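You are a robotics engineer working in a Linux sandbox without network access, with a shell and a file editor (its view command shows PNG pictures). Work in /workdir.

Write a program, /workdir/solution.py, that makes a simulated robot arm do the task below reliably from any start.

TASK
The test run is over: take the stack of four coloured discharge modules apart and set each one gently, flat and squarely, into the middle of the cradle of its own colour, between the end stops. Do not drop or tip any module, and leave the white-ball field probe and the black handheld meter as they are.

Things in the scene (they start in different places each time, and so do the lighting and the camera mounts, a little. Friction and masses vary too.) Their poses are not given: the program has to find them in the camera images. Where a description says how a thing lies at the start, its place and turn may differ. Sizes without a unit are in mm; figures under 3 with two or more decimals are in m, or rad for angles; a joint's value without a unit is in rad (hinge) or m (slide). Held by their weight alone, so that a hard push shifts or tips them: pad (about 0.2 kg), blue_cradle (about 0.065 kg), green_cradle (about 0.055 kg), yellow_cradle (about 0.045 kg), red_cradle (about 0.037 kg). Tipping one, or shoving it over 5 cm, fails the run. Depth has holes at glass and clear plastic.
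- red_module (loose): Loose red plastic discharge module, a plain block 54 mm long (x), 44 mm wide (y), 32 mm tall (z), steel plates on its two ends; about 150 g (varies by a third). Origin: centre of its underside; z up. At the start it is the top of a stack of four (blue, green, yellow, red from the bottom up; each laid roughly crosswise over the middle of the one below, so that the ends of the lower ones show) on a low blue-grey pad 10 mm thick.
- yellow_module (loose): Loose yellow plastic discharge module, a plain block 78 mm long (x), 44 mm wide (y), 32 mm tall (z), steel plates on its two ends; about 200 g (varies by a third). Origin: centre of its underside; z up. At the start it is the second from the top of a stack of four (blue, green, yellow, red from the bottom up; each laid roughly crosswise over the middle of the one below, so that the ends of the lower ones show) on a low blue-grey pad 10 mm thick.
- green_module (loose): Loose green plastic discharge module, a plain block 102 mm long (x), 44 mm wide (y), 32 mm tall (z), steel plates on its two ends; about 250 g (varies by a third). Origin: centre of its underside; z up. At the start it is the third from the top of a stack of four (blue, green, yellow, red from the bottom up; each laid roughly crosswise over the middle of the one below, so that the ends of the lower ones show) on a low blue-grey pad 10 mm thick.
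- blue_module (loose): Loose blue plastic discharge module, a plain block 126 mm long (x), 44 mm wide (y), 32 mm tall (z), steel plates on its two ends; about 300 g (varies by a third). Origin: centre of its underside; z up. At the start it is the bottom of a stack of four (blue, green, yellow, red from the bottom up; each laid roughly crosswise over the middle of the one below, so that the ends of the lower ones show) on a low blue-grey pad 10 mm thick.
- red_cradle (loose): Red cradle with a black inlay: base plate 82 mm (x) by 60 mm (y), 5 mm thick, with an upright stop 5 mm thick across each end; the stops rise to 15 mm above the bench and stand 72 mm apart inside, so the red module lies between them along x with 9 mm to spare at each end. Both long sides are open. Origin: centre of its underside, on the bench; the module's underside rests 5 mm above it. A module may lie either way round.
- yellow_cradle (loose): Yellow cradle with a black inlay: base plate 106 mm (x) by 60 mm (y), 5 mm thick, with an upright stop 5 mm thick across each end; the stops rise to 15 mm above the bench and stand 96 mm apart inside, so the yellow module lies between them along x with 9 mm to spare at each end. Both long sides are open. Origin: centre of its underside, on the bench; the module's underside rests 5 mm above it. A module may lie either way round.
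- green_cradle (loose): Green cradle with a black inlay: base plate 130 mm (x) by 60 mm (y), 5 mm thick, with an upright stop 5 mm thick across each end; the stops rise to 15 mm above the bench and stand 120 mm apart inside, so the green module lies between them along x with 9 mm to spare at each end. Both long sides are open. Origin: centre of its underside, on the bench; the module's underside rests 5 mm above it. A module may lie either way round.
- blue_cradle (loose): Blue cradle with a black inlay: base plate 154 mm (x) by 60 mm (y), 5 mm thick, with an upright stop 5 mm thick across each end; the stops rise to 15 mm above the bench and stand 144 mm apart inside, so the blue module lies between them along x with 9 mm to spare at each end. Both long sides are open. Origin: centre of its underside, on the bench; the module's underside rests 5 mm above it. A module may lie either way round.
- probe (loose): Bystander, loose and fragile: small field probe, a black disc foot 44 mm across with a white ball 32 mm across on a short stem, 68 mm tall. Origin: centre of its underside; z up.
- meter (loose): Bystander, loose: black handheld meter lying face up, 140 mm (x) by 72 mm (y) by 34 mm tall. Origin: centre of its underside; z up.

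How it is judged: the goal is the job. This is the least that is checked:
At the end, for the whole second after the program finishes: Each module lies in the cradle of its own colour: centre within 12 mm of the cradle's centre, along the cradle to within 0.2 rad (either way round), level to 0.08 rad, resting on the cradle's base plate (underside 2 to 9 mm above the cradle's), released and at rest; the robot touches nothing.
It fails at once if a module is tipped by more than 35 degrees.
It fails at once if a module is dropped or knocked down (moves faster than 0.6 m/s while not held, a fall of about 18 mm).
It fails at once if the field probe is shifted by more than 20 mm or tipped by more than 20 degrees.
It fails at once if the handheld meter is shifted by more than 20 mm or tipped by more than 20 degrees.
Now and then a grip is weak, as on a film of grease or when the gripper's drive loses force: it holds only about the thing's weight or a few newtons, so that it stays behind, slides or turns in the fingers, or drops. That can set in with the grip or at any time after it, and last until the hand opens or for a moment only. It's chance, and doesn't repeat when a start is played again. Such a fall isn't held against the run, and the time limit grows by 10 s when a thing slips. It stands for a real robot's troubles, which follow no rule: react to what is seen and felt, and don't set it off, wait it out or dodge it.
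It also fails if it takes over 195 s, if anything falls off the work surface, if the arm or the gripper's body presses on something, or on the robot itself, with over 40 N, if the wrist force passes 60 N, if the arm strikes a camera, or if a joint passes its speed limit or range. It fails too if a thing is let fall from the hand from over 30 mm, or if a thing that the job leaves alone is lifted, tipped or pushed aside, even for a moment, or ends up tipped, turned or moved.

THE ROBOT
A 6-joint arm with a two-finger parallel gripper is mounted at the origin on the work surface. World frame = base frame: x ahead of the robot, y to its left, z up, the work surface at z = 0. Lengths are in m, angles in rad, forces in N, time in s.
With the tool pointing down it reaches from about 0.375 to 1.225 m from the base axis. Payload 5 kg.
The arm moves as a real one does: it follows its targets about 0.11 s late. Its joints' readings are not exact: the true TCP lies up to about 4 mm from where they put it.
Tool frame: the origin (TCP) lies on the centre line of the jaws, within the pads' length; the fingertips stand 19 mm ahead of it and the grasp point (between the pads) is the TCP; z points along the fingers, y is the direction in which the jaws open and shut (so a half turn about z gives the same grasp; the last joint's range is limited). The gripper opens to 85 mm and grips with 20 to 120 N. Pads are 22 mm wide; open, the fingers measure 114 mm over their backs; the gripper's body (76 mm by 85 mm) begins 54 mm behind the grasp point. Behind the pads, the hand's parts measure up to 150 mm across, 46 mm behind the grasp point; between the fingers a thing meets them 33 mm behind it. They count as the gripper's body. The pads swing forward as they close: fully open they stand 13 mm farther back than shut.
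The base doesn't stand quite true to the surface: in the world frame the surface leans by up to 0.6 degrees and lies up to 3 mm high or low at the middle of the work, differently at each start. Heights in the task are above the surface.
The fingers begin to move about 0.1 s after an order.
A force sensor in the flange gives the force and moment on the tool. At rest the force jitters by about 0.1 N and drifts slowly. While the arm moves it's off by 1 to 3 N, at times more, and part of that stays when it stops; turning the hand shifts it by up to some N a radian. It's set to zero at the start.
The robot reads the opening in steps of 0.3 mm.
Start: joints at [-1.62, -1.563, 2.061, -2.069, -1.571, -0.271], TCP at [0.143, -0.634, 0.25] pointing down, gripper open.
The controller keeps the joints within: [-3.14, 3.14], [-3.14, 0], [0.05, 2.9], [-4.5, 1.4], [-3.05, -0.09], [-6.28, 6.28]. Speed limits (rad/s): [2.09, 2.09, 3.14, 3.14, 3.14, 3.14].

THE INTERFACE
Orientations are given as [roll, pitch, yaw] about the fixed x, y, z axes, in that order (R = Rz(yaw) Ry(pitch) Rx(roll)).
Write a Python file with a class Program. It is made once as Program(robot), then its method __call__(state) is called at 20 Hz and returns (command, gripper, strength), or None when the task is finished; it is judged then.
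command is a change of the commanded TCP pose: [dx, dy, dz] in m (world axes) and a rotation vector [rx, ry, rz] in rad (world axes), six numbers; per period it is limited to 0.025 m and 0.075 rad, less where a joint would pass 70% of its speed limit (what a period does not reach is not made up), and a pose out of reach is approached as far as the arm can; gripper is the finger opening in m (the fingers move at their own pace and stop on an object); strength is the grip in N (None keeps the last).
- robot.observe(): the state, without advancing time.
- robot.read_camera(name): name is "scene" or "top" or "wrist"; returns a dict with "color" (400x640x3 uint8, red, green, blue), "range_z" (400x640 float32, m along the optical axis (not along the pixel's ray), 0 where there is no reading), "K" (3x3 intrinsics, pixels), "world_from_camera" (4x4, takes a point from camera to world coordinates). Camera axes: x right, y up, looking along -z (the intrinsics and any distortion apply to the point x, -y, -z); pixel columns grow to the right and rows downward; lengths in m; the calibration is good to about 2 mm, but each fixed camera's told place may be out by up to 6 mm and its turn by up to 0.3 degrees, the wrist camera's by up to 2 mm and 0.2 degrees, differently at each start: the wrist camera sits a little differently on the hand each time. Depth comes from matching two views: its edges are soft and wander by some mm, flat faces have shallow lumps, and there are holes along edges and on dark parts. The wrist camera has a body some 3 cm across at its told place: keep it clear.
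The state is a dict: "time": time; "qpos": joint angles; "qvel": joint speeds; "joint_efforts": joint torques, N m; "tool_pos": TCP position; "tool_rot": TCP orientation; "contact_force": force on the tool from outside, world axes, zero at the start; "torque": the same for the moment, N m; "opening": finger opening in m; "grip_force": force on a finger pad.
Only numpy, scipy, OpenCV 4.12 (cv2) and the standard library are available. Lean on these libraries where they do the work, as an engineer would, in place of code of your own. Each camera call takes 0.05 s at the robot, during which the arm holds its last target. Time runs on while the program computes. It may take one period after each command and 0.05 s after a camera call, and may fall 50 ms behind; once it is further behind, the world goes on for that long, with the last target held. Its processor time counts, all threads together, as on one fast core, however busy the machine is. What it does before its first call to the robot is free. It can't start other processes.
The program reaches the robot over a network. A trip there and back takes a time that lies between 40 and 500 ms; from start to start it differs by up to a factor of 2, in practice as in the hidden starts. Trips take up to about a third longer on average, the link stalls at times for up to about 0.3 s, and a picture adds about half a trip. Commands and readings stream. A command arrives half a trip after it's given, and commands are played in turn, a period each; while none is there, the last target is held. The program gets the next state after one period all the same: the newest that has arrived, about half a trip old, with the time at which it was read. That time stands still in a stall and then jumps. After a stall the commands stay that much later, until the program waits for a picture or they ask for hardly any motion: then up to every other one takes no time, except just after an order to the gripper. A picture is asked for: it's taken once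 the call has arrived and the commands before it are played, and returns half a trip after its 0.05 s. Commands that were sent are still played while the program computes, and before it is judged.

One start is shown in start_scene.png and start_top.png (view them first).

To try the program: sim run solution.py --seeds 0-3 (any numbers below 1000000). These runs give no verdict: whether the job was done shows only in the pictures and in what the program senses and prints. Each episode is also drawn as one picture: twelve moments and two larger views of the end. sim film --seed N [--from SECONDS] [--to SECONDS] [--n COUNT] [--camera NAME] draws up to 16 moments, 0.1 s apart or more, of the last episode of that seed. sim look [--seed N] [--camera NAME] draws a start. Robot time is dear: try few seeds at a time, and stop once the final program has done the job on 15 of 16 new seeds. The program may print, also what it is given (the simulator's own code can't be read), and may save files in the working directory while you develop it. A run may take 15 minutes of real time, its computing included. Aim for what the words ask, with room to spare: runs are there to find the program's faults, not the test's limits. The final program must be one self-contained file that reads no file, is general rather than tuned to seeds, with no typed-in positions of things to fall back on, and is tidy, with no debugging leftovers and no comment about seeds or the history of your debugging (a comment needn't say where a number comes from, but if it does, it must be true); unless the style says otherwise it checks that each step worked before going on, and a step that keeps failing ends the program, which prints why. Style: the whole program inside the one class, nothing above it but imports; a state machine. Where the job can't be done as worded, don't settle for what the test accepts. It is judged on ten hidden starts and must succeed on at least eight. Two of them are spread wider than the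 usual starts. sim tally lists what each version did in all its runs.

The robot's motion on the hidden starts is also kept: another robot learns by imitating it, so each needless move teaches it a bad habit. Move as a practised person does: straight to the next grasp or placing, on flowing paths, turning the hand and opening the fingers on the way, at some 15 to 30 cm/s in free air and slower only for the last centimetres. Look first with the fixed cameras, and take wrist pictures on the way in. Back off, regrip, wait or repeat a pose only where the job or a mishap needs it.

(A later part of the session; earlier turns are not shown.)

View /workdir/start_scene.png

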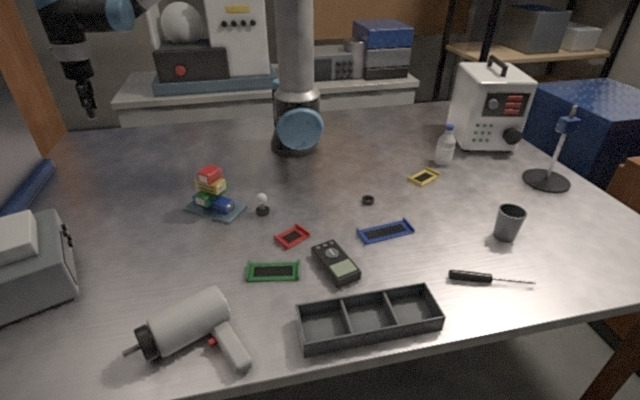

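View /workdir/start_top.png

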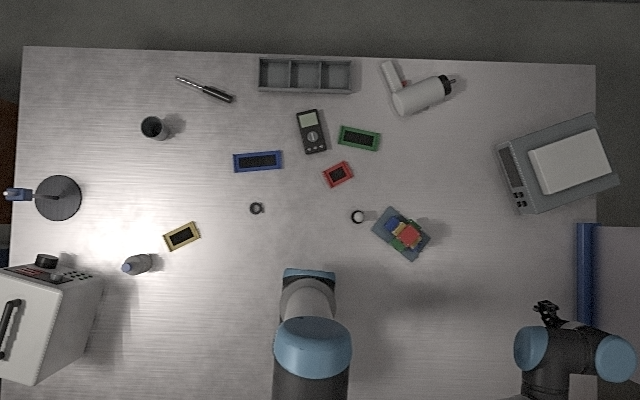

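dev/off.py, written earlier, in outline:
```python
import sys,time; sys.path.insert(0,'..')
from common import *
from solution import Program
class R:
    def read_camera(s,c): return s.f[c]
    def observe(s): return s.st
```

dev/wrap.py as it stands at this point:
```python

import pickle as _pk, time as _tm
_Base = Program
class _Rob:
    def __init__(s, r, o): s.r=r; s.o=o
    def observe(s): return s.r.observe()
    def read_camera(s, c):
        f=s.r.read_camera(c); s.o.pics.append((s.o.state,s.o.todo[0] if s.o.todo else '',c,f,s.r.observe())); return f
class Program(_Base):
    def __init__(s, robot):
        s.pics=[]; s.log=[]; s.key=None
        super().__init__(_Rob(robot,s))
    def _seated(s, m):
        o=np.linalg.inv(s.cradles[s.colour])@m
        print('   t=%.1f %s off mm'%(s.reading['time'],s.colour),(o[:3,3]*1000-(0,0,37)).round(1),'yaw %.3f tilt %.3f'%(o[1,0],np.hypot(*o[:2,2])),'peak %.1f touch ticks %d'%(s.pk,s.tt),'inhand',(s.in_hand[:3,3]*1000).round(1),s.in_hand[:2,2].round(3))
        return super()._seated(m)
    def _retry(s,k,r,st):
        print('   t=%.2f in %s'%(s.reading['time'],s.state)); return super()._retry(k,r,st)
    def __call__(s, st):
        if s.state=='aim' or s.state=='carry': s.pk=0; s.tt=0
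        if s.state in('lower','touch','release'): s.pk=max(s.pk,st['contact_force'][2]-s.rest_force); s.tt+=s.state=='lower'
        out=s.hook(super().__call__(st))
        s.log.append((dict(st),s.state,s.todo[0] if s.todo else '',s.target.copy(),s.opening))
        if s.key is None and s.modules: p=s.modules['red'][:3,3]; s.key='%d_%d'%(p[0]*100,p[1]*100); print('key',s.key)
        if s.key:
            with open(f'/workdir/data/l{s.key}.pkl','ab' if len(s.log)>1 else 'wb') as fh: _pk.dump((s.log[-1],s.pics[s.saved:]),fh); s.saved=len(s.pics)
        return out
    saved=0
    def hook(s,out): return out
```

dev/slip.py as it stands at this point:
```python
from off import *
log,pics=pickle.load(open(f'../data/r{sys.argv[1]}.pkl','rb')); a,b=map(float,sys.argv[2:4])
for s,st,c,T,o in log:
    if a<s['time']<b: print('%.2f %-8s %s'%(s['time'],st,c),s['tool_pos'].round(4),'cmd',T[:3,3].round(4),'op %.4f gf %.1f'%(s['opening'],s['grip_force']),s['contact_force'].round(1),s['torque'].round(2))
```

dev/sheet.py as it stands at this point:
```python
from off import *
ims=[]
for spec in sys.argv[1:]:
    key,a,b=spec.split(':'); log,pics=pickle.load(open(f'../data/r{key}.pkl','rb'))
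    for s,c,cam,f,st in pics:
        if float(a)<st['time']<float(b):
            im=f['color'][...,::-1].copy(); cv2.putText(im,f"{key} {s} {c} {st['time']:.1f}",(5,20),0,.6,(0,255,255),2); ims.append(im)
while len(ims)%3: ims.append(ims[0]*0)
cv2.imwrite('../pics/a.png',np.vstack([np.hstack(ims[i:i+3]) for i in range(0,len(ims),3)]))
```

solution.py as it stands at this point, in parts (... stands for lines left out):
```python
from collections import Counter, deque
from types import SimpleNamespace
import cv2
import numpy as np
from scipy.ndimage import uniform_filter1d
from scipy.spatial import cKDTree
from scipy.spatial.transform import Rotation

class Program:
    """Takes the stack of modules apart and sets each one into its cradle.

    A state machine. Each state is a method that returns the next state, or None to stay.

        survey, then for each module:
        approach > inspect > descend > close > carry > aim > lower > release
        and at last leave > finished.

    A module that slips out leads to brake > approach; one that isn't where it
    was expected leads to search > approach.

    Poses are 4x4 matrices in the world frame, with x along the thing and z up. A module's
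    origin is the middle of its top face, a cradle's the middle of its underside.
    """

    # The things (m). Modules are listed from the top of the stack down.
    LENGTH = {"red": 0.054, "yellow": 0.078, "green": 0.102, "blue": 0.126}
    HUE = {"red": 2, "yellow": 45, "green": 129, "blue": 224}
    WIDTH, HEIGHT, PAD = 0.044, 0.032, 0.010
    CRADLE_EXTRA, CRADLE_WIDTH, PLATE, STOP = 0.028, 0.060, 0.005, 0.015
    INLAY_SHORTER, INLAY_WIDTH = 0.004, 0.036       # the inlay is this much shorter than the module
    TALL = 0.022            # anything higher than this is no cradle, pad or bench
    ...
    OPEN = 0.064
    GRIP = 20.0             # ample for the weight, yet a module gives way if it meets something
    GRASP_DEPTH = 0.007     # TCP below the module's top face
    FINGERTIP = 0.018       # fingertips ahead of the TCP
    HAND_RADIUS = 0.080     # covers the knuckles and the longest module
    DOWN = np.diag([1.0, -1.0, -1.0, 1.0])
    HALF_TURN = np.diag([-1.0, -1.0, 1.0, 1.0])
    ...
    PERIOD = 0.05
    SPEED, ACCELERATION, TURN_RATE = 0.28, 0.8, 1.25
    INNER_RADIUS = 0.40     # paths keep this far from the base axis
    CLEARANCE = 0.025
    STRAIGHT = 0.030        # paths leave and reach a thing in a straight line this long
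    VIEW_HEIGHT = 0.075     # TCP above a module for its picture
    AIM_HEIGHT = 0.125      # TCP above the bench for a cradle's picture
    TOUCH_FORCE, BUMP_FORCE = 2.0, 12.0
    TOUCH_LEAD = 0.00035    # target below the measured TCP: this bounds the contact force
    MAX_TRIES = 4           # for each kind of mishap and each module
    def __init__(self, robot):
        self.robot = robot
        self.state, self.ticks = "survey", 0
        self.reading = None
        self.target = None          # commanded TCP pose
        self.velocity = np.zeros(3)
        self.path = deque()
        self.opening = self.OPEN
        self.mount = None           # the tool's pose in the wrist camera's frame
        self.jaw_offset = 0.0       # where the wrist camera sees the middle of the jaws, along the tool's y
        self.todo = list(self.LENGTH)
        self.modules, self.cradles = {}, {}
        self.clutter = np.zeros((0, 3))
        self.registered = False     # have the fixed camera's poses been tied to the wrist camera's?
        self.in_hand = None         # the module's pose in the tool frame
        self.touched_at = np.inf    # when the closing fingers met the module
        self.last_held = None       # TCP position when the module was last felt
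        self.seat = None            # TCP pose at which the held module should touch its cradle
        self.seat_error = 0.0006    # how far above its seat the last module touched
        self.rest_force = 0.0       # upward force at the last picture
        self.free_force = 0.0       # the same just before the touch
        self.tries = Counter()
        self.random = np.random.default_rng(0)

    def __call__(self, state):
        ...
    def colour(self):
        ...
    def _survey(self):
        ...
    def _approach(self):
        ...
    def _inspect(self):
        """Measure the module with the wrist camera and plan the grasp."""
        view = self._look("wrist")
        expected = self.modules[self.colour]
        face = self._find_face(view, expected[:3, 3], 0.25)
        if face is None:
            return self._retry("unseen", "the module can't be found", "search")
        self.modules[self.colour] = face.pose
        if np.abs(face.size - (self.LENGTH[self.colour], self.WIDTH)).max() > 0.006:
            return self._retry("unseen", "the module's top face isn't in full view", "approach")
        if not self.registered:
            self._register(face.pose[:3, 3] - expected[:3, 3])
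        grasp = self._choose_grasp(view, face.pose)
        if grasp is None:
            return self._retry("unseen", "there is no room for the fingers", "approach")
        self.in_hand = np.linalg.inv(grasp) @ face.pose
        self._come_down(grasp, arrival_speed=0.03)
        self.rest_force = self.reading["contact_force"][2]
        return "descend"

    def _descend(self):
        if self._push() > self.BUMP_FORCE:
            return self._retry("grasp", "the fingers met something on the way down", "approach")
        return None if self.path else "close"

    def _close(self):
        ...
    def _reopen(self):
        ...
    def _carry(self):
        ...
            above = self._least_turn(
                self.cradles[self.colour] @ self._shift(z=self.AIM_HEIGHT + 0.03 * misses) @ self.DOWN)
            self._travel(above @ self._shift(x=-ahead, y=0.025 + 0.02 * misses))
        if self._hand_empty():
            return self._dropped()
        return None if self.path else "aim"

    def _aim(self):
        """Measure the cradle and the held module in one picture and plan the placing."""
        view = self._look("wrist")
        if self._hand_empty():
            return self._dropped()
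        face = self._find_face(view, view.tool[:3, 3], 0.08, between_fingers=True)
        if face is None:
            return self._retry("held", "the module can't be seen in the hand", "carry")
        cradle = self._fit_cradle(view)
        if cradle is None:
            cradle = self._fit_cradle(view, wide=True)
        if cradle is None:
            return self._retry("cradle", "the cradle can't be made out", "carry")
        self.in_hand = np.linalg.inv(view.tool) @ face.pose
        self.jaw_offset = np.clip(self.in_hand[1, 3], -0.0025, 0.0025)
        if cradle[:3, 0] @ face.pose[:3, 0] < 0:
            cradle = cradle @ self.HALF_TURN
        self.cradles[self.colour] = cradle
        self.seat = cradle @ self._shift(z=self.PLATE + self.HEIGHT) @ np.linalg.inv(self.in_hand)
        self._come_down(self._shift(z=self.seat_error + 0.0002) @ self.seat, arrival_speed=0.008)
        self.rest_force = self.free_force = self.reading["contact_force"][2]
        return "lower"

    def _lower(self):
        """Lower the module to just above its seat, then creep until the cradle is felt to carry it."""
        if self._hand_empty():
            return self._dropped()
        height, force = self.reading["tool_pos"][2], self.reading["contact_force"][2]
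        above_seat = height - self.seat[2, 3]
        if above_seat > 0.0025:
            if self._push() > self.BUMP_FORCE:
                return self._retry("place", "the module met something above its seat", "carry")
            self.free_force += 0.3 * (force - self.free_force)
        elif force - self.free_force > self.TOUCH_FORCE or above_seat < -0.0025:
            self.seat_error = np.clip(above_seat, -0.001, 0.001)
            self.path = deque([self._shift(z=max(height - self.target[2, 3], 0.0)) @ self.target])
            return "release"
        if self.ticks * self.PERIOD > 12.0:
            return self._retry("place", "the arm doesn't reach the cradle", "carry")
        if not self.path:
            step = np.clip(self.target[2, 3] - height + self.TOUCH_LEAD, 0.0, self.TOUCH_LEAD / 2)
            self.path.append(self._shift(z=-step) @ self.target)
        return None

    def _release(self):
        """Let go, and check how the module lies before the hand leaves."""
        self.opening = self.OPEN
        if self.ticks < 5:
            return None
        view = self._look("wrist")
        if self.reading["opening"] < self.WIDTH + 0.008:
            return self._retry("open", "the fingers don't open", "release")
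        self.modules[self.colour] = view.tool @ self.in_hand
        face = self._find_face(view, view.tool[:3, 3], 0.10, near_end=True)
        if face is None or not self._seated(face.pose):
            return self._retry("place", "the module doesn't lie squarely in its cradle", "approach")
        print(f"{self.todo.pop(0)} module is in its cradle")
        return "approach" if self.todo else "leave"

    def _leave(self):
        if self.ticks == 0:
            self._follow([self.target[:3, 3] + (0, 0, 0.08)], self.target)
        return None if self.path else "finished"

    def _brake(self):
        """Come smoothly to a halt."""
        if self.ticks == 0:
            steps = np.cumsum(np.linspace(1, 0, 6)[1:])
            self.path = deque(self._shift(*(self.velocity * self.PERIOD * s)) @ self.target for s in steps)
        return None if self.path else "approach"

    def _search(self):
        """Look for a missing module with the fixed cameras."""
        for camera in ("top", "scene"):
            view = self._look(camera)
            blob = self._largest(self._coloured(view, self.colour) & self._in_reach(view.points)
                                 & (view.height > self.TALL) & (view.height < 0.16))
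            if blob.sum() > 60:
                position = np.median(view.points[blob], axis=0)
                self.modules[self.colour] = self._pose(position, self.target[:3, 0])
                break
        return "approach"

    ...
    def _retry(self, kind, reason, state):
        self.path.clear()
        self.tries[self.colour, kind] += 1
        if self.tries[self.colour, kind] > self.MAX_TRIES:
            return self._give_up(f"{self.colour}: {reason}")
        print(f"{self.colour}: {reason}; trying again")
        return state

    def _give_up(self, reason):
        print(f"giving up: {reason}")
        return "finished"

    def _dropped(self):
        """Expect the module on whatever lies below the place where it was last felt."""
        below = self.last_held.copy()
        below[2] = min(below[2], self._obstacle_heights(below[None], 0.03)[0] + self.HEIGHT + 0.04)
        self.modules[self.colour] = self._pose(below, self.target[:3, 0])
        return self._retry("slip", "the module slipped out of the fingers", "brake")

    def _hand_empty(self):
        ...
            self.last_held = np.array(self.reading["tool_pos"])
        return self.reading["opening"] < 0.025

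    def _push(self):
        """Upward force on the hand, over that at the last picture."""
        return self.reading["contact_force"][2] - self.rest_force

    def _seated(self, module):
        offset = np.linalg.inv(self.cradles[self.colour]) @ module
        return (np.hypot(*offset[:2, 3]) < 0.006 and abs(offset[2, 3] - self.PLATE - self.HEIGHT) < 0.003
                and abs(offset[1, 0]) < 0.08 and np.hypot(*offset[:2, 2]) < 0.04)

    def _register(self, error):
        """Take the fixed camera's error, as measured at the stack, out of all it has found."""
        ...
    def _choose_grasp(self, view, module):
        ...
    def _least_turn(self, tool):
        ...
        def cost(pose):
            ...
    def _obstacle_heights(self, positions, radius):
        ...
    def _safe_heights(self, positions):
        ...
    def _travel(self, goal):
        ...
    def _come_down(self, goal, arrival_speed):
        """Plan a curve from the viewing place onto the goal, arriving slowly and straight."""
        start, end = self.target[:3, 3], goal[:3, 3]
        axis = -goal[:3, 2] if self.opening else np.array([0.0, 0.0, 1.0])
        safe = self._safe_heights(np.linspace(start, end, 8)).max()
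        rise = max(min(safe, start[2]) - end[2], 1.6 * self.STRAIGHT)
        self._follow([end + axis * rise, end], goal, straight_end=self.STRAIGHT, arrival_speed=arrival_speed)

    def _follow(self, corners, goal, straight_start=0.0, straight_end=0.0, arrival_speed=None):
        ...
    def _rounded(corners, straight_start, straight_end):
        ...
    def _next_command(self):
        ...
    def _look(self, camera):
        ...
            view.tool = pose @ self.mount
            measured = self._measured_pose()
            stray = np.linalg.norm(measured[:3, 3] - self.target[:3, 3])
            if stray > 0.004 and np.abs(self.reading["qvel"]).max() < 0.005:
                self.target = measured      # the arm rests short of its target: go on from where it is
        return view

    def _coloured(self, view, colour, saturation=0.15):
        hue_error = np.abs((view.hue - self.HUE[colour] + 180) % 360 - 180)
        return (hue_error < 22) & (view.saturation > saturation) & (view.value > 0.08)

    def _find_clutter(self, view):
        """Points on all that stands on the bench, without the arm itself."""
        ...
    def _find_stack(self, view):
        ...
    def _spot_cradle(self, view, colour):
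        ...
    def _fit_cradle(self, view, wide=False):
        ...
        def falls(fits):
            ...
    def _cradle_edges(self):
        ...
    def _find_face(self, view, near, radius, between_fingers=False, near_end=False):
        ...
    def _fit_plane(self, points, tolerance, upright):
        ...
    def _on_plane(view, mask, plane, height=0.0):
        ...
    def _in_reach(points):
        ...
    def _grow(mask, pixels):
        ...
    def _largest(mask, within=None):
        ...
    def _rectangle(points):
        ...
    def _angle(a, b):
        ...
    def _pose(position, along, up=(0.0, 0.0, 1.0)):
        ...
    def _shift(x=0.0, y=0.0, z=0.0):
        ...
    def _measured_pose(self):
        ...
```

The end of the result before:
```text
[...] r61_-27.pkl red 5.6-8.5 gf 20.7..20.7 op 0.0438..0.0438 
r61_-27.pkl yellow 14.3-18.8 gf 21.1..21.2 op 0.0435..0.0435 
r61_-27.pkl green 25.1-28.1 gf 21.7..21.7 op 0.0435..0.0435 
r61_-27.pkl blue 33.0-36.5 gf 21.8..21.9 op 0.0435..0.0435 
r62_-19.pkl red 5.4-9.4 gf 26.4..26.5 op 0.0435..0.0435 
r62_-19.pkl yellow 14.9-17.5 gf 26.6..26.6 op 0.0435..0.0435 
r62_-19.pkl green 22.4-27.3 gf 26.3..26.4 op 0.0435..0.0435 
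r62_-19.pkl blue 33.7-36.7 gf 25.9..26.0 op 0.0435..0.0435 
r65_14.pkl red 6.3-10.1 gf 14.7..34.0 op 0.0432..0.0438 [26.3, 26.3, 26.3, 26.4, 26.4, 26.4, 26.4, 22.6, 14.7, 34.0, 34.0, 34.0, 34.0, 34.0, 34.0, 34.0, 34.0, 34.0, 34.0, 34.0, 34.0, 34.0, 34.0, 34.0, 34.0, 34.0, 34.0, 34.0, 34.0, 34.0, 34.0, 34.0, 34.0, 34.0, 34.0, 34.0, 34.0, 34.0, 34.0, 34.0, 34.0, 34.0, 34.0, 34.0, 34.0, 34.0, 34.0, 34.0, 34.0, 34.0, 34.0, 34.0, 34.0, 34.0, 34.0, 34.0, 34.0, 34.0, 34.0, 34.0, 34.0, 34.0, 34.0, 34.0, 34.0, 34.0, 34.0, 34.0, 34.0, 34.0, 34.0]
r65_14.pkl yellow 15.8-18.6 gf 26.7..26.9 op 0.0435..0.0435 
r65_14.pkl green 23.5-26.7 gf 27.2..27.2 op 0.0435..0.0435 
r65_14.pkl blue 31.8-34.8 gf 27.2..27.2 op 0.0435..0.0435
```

```bash
cd /workdir/dev; python3 slip.py 52_-32 6.0 8.3; cat > pn.py <<'E'
from off import *
import glob,itertools
out={'lower':[],'descend':[]}
for fn in sorted(glob.glob('../data/r*.pkl')):
    log,pics=pickle.load(open(fn,'rb'))
    for s,g in itertools.groupby(log,lambda e:e[1]):
        g=list(g)
        if s in out:
            t=g[0][0]['time']; base=min(pics,key=lambda p:abs(p[4]['time']-t-.2))[4]['contact_force'][2]
            out[s].append(max(e[0]['contact_force'][2]-base for e in g if e[0]['tool_pos'][2]>g[-1][3][2,3]+.006))
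for k in out: print(k,np.sort(out[k])[-12:].round(1))
E
python3 pn.py
```

```text
6.04 carry    red [ 0.4614 -0.1129  0.143 ] cmd [ 0.4391 -0.0447  0.1273] op 0.0435 gf 21.1 [-0.7  1.2 -3.1] [0.01 0.01 0.01]
6.08 carry    red [ 0.4579 -0.1021  0.1405] cmd [ 0.4378 -0.0406  0.1264] op 0.0435 gf 21.1 [-1.3  1.5 -2.6] [ 0.02  0.01 -0.  ]
6.14 carry    red [ 0.4531 -0.0874  0.1371] cmd [ 0.437  -0.0382  0.1259] op 0.0435 gf 21.1 [-2.   1.3 -2. ] [0.08 0.03 0.  ]
6.19 carry    red [ 0.4493 -0.0756  0.1344] cmd [ 0.4367 -0.0373  0.1256] op 0.0435 gf 21.1 [-0.7  3.1 -1.1] [0.13 0.05 0.  ]
6.24 carry    red [ 0.4458 -0.0652  0.1319] cmd [ 0.4366 -0.037   0.1256] op 0.0435 gf 21.1 [-0.3  2.3 -1.3] [ 0.16  0.06 -0.  ]
6.29 lower    red [ 0.4429 -0.0564  0.1299] cmd [ 0.4368 -0.0372  0.1253] op 0.0435 gf 21.1 [-0.7  1.2 -1.6] [ 0.17  0.07 -0.01]
6.65 lower    red [ 0.4365 -0.037   0.1255] cmd [ 0.4373 -0.038   0.1243] op 0.0435 gf 21.1 [-0.3 -0.2 -1.6] [0.03 0.02 0.01]
6.72 lower    red [ 0.4365 -0.037   0.1255] cmd [ 0.4384 -0.0396  0.1221] op 0.0435 gf 21.1 [-0.3 -0.7 -1.7] [0.02 0.02 0.  ]
6.77 lower    red [ 0.4365 -0.037   0.1255] cmd [ 0.4402 -0.0424  0.1184] op 0.0435 gf 20.8 [-0.6 -0.5 -1.5] [ 0.01  0.02 -0.  ]
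6.82 lower    red [ 0.4365 -0.037   0.1255] cmd [ 0.4427 -0.0463  0.1131] op 0.0435 gf 19.1 [-0.3 -0.3 -1.1] [0.02 0.03 0.  ]
6.87 lower    red [ 0.4366 -0.0372  0.1253] cmd [ 0.4459 -0.0511  0.1062] op 0.0435 gf 24.7 [-0.4  0.1 -1.4] [0.04 0.03 0.  ]
6.92 lower    red [ 0.4369 -0.0376  0.1246] cmd [ 0.4494 -0.0566  0.0979] op 0.0435 gf 24.7 [-1.   0.2 -1.1] [0.06 0.05 0.  ]
6.97 lower    red [ 0.4377 -0.0387  0.1233] cmd [ 0.4529 -0.0619  0.089 ] op 0.0435 gf 24.7 [-0.7  1.1 -0.4] [ 0.08  0.08 -0.01]
7.00 lower    red [ 0.4385 -0.0399  0.1217] cmd [ 0.4558 -0.0663  0.0804] op 0.0435 gf 24.7 [-0.8  1.2  0.6] [ 0.1   0.09 -0.01]
7.07 lower    red [ 0.441  -0.0435  0.1168] cmd [ 0.4578 -0.0693  0.0728] op 0.0435 gf 24.7 [-0.9  0.1 -0.9] [ 0.09  0.08 -0.  ]
7.12 lower    red [ 0.4436 -0.0474  0.1114] cmd [ 0.4589 -0.0711  0.0661] op 0.0435 gf 24.7 [-0.7  1.1 -0.8] [ 0.08  0.08 -0.01]
7.17 lower    red [ 0.4467 -0.0521  0.1046] cmd [ 0.4594 -0.0718  0.0603] op 0.0435 gf 24.7 [ 0.4  0.7 -1.9] [ 0.02  0.04 -0.  ]
7.21 lower    red [ 0.4494 -0.0562  0.0982] cmd [ 0.4595 -0.0719  0.0553] op 0.0435 gf 24.7 [ 1.1  0.2 -0.5] [-0.05 -0.    0.  ]
7.22 lower    red [ 0.4504 -0.0577  0.0957] cmd [ 0.4595 -0.0719  0.0511] op 0.0435 gf 24.7 [ 1.8 -0.3 -0.2] [-0.04 -0.01 -0.01]
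7.22 lower    red [ 0.4504 -0.0577  0.0957] cmd [ 0.4595 -0.0719  0.0475] op 0.0435 gf 24.7 [ 1.8 -0.3 -0.2] [-0.04 -0.01 -0.01]
7.22 lower    red [ 0.4504 -0.0577  0.0957] cmd [ 0.4595 -0.0719  0.0445] op 0.0435 gf 24.7 [ 1.8 -0.3 -0.2] [-0.04 -0.01 -0.01]
7.41 lower    red [ 0.4578 -0.0696  0.0701] cmd [ 0.4595 -0.0719  0.0421] op 0.0435 gf 24.7 [-1.  -0.9 -3.6] [-0.11 -0.07 -0.  ]
7.44 lower    red [ 0.4581 -0.0701  0.0681] cmd [ 0.4595 -0.0719  0.04  ] op 0.0435 gf 24.7 [-0.5 -0.  -2.7] [-0.07 -0.04 -0.  ]
7.50 lower    red [ 0.4584 -0.0707  0.0667] cmd [ 0.4595 -0.0719  0.0382] op 0.0435 gf 24.7 [-0.7  0.9 -1.6] [-0.04 -0.04 -0.01]
7.57 lower    red [ 0.4589 -0.0711  0.0651] cmd [ 0.4595 -0.0719  0.0367] op 0.0435 gf 24.7 [-0.6  1.2  0.4] [ 0.01 -0.01 -0.01]
7.60 lower    red [ 0.4592 -0.0714  0.0632] cmd [ 0.4595 -0.0719  0.0355] op 0.0435 gf 24.7 [-0.3  0.8 -1. ] [-0.02 -0.03 -0.01]
7.66 lower    red [ 0.4594 -0.0717  0.0586] cmd [ 0.4595 -0.0719  0.0345] op 0.0435 gf 24.7 [-0.   0.3 -2.4] [-0.03 -0.02 -0.01]
7.68 lower    red [ 0.4595 -0.0718  0.0565] cmd [ 0.4595 -0.0719  0.0336] op 0.0435 gf 24.7 [ 0.2  0.9 -1.9] [-0.02 -0.01  0.01]
7.77 lower    red [ 0.4594 -0.0719  0.0498] cmd [ 0.4595 -0.0719  0.0329] op 0.0435 gf 24.7 [-1.2 -0.2 -1.8] [-0.01 -0.   -0.01]
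7.81 lower    red [ 0.4593 -0.0719  0.047 ] cmd [ 0.4595 -0.0719  0.0324] op 0.0435 gf 24.7 [-0.7  0.5 -1.3] [-0.01  0.   -0.01]
7.87 lower    red [ 0.4593 -0.0719  0.0437] cmd [ 0.4595 -0.0719  0.032 ] op 0.0435 gf 24.7 [-0.7 -0.5 -1.2] [-0.   -0.01 -0.  ]
7.91 lower    red [ 0.4593 -0.0719  0.0417] cmd [ 0.4595 -0.0719  0.0317] op 0.0435 gf 24.7 [-0.7 -0.4 -1.4] [-0.   -0.01 -0.  ]
7.97 lower    red [ 0.4593 -0.0719  0.0394] cmd [ 0.4595 -0.0719  0.0315] op 0.0435 gf 24.7 [-0.6  0.3 -0.9] [ 0.   -0.01 -0.  ]
8.01 lower    red [ 0.4593 -0.0719  0.038 ] cmd [ 0.4595 -0.0719  0.0313] op 0.0435 gf 24.7 [-0.   0.5 -0.8] [-0.   -0.02 -0.01]
8.06 lower    red [ 0.4594 -0.0719  0.0365] cmd [ 0.4595 -0.0719  0.0313] op 0.0435 gf 24.7 [ 0.2  0.5 -0.9] [-0.01 -0.01 -0.01]
8.12 carry    red [ 0.4602 -0.0724  0.0359] cmd [ 0.4595 -0.0719  0.0316] op 0.0435 gf 29.3 [-4.8  4.1 39.3] [ 1.01  1.91 -0.02]
8.16 carry    red [ 0.461  -0.0728  0.0356] cmd [ 0.4595 -0.0719  0.033 ] op 0.0435 gf 31.4 [-8.7  5.7 54.6] [ 1.47  2.65 -0.04]
lower [2.5 2.6 2.6 2.6 2.7 2.9 3.  3.  3.3 3.3 3.5 3.6]
descend [2.6 2.7 2.7 2.8 2.8 2.8 2.9 3.  3.1 3.3 3.4 4.6]
```

```bash
cd /workdir; cat > dev/p3.py <<'E'
s=open('/workdir/solution.py').read()
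def rep(a,b):
    global s
    assert s.count(a)==1,(a,s.count(a)); s=s.replace(a,b)
def between(a,b,new):
    global s
    i=s.index(a); j=s.index(b,i); s=s[:i]+new+s[j:]
rep("""    A module that slips out leads to brake > approach; one that isn't where it
    was expected leads to search > approach.
""","""    Mishaps lead back into that chain:
        a weak grip                     reopen > close
        a module shifts in the fingers  halt > measure > lower
        a module or a finger bumps      halt > carry, or halt > approach
        a module slips out              halt > approach, by way of search if it isn't found
""")
rep("carry > aim > lower","carry > aim > measure > lower")
rep("2.0, 12.0","2.0, 8.0\n    SLIP_STEP = 1.2         # the pad force steps up by more than this when a slipping module catches")
between("    def _aim(","    def _release(",'''    def _aim(self):
        """Measure the cradle with the wrist camera."""
        self._look_at_load()
        if self._hand_empty():
            return self._dropped()
        cradle = self._fit_cradle(self.view)
        if cradle is None:
            cradle = self._fit_cradle(self.view, wide=True)
        if cradle is None:
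            return self._retry("cradle", "the cradle can't be made out", "carry")
        self.cradles[self.colour] = cradle
        return "measure"

    def _measure(self):
        """Measure how the module sits in the hand, in the aiming picture if it still holds, and plan the placing."""
        if self.view is None:
            self._look_at_load()
        view, self.view = self.view, None
        if self._hand_empty():
            return self._dropped()
        face = self._find_face(view, view.tool[:3, 3], 0.08, between_fingers=True)
        if face is None:
            return self._retry("held", "the module can't be seen in the hand", "carry")
        self.in_hand = np.linalg.inv(view.tool) @ face.pose
        self.jaw_offset = np.clip(self.in_hand[1, 3], -0.0025, 0.0025)
        cradle = self.cradles[self.colour]
        if cradle[:3, 0] @ face.pose[:3, 0] < 0:
            cradle = cradle @ self.HALF_TURN
        self.seat = cradle @ self._shift(z=self.PLATE + self.HEIGHT) @ np.linalg.inv(self.in_hand)
        self._come_down(self._shift(z=self.seat_error + 0.0002) @ self.seat, arrival_speed=0.008)
        self.rest_force = self.free_force = self.reading["contact_force"][2]
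        return "lower"

    def _lower(self):
        """Lower the module to just above its seat, then creep until the cradle is felt to carry it."""
        if self._hand_empty():
            return self._dropped()
        height, force = self.reading["tool_pos"][2], self.reading["contact_force"][2]
        above_seat = height - self.seat[2, 3]
        self.least_grip = min(self.least_grip, self.reading["grip_force"])
        if above_seat > 0.0025:
            floor = self.seat[2, 3] + 0.025
            if self._push() > self.BUMP_FORCE:
                return self._interrupt("place", "the module met something above its seat", "carry", floor)
            if self.reading["grip_force"] > self.least_grip + self.SLIP_STEP:
                return self._interrupt("shift", "the module shifted in the fingers", "measure", floor)
            self.free_force += 0.3 * (force - self.free_force)
        elif force - self.free_force > self.TOUCH_FORCE or above_seat < -0.0025:
            self.seat_error = np.clip(above_seat, -0.001, 0.001)
            self.path = deque([self._shift(z=max(height - self.target[2, 3], 0.0)) @ self.target])
            return "release"
        if self.ticks * self.PERIOD > 12.0:
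            return self._retry("place", "the arm doesn't reach the cradle", "carry")
        if not self.path:
            step = np.clip(self.target[2, 3] - height + self.TOUCH_LEAD, 0.0, self.TOUCH_LEAD / 2)
            self.path.append(self._shift(z=-step) @ self.target)
        return None

''')
rep("""        print(f"{self.todo.pop(0)} module is in its cradle")
        return "approach" if self.todo else "leave"
""","""        return self._module_done()
""")
between("    def _brake(","    def _search(",'''    def _halt(self):
        return None if self.path else self.after_halt

''')
rep("""            return self._retry("grasp", "the fingers met something on the way down", "approach")""",
"""            floor = self.reading["tool_pos"][2] + 0.01
            return self._interrupt("grasp", "the fingers met something on the way down", "approach", floor)""")
rep("""        return self._retry("slip", "the module slipped out of the fingers", "brake")""",
"""        return self._interrupt("slip", "the module slipped out of the fingers", "approach")""")
rep("""    def _give_up(""",'''    def _interrupt(self, kind, reason, state, floor=0.0):
        """Retry after a halt. A target that has run on below the floor height is drawn back at once."""
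        following = self._retry(kind, reason, "halt")
        self.after_halt = state
        for tick, coasted in enumerate(np.cumsum(np.linspace(1, 0, 6)[1:]), start=1):
            pose = self._shift(*(self.velocity * self.PERIOD * coasted)) @ self.target
            pose[2, 3] = max(pose[2, 3], min(floor, self.target[2, 3] + 0.006 * tick))
            self.path.append(pose)
        return following

    def _module_done(self):
        self.placed.add(self.colour)
        print(f"the {self.todo.pop(0)} module lies in its cradle")
        return "approach" if self.todo else "leave"

    def _recheck_neighbours(self):
        """Put back on the list any finished module that the present one may have fallen against."""
        for other in self.placed - set(self.todo):
            gap = np.linalg.norm(self.modules[other][:2, 3] - self.modules[self.colour][:2, 3])
            if gap < (self.LENGTH[other] + self.LENGTH[self.colour]) / 2 + self.CRADLE_EXTRA:
                self.todo.append(other)

    def _give_up(''')
rep("""        grasp = self._choose_grasp(view, face.pose)
""","""        if self.colour in self.placed:
            cradle = self._fit_cradle(view)
            if cradle is not None and self._seated(face.pose, cradle):
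                return self._module_done()
        if self.tries[self.colour, "slip"]:
            self._recheck_neighbours()
        grasp = self._choose_grasp(view, face.pose)
""")
rep("""        if np.abs(face.size - (self.LENGTH[self.colour], self.WIDTH)).max() > 0.006:
""","""        if np.abs(face.size - (self.LENGTH[self.colour], self.HEIGHT)).max() < 0.005:
            return self._retry("unseen", "the module has fallen on its side", "approach")
        if np.abs(face.size + 0.002 - (self.LENGTH[self.colour], self.WIDTH)).max() > 0.005:
""")
rep("not self._seated(face.pose)","not self._seated(face.pose, self.cradles[self.colour])")
rep("""    def _seated(self, module):
        offset = np.linalg.inv(self.cradles[self.colour]) @ module""","""    def _seated(self, module, cradle):
        offset = np.linalg.inv(cradle) @ module""")
rep("""    def _coloured(""",'''    def _look_at_load(self):
        """Take a wrist picture, noting the pad force first so that any later slip shows against it."""
        self.least_grip = self.reading["grip_force"]
        self.view = self._look("wrist")

    def _coloured(''')
rep("""        self.modules, self.cradles = {}, {}
""","""        self.placed = set()
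        self.modules, self.cradles = {}, {}
""")
rep("""        self.reading = None
""","""        self.after_halt = None
        self.reading = None
        self.view = None            # the picture of the held module that is yet to be measured
""")
rep("""        self.seat = None ""","""        self.least_grip = 0.0       # lowest pad force since the module was last seen in the hand
        self.seat = None """)
rep("""        rise = max(min(safe, start[2]) - end[2], 1.6 * self.STRAIGHT)
""","""        rise = min(max(safe - end[2], 1.6 * self.STRAIGHT), start[2] - end[2])
""")
open('/workdir/solution.py','w').write(s)
s=open('/workdir/dev/wrap.py').read()
rep("def _seated(s, m)","def _seated(s, m, c)"); rep("inv(s.cradles[s.colour])","inv(c)"); rep("_seated(m)","_seated(m,c)")
open('/workdir/dev/wrap.py','w').write(s)
E
python3 dev/p3.py; cd dev; cat > traj.py <<'E'
from off import *
log,pics=pickle.load(open(f'../data/r{sys.argv[1]}.pkl','rb'))
t=np.array([e[0]['time'] for e in log]); P=np.array([e[0]['tool_pos'] for e in log]); k=np.r_[True,np.diff(t)>.01]; t=t[k];P=P[k]
Y=np.unwrap([e[0]['tool_rot'][2] for e in log])[k]; O=np.array([e[0]['opening'] for e in log])[k]
v=np.linalg.norm(np.gradient(P,t,axis=0),axis=1)
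im=np.full((1000,1600,3),255,'u1')
def pl(x,y,c): cv2.polylines(im,[np.c_[x,y].astype('i4')],False,c,1,cv2.LINE_AA)
T=t/t[-1]*1600
for y in (0,.1,.2,.3): pl([0,1600],[330-y*1000]*2,(220,220,220))
pl(T,330-v*1000,(0,0,200)); pl(T,330-P[:,2]*1000,(200,0,0)); pl(T,400-O*600,(0,150,0)); pl(T,100-(Y-Y.mean())*25,(0,150,200))
pl(750-P[:,1]*1100,700-P[:,2]*1100,(0,0,0)); pl(750-P[:,1]*500,1080-P[:,0]*500,(100,0,100))
cv2.imwrite('../pics/a.png',im)
E
python3 traj.py 52_-6
```

View /workdir/pics/a.png

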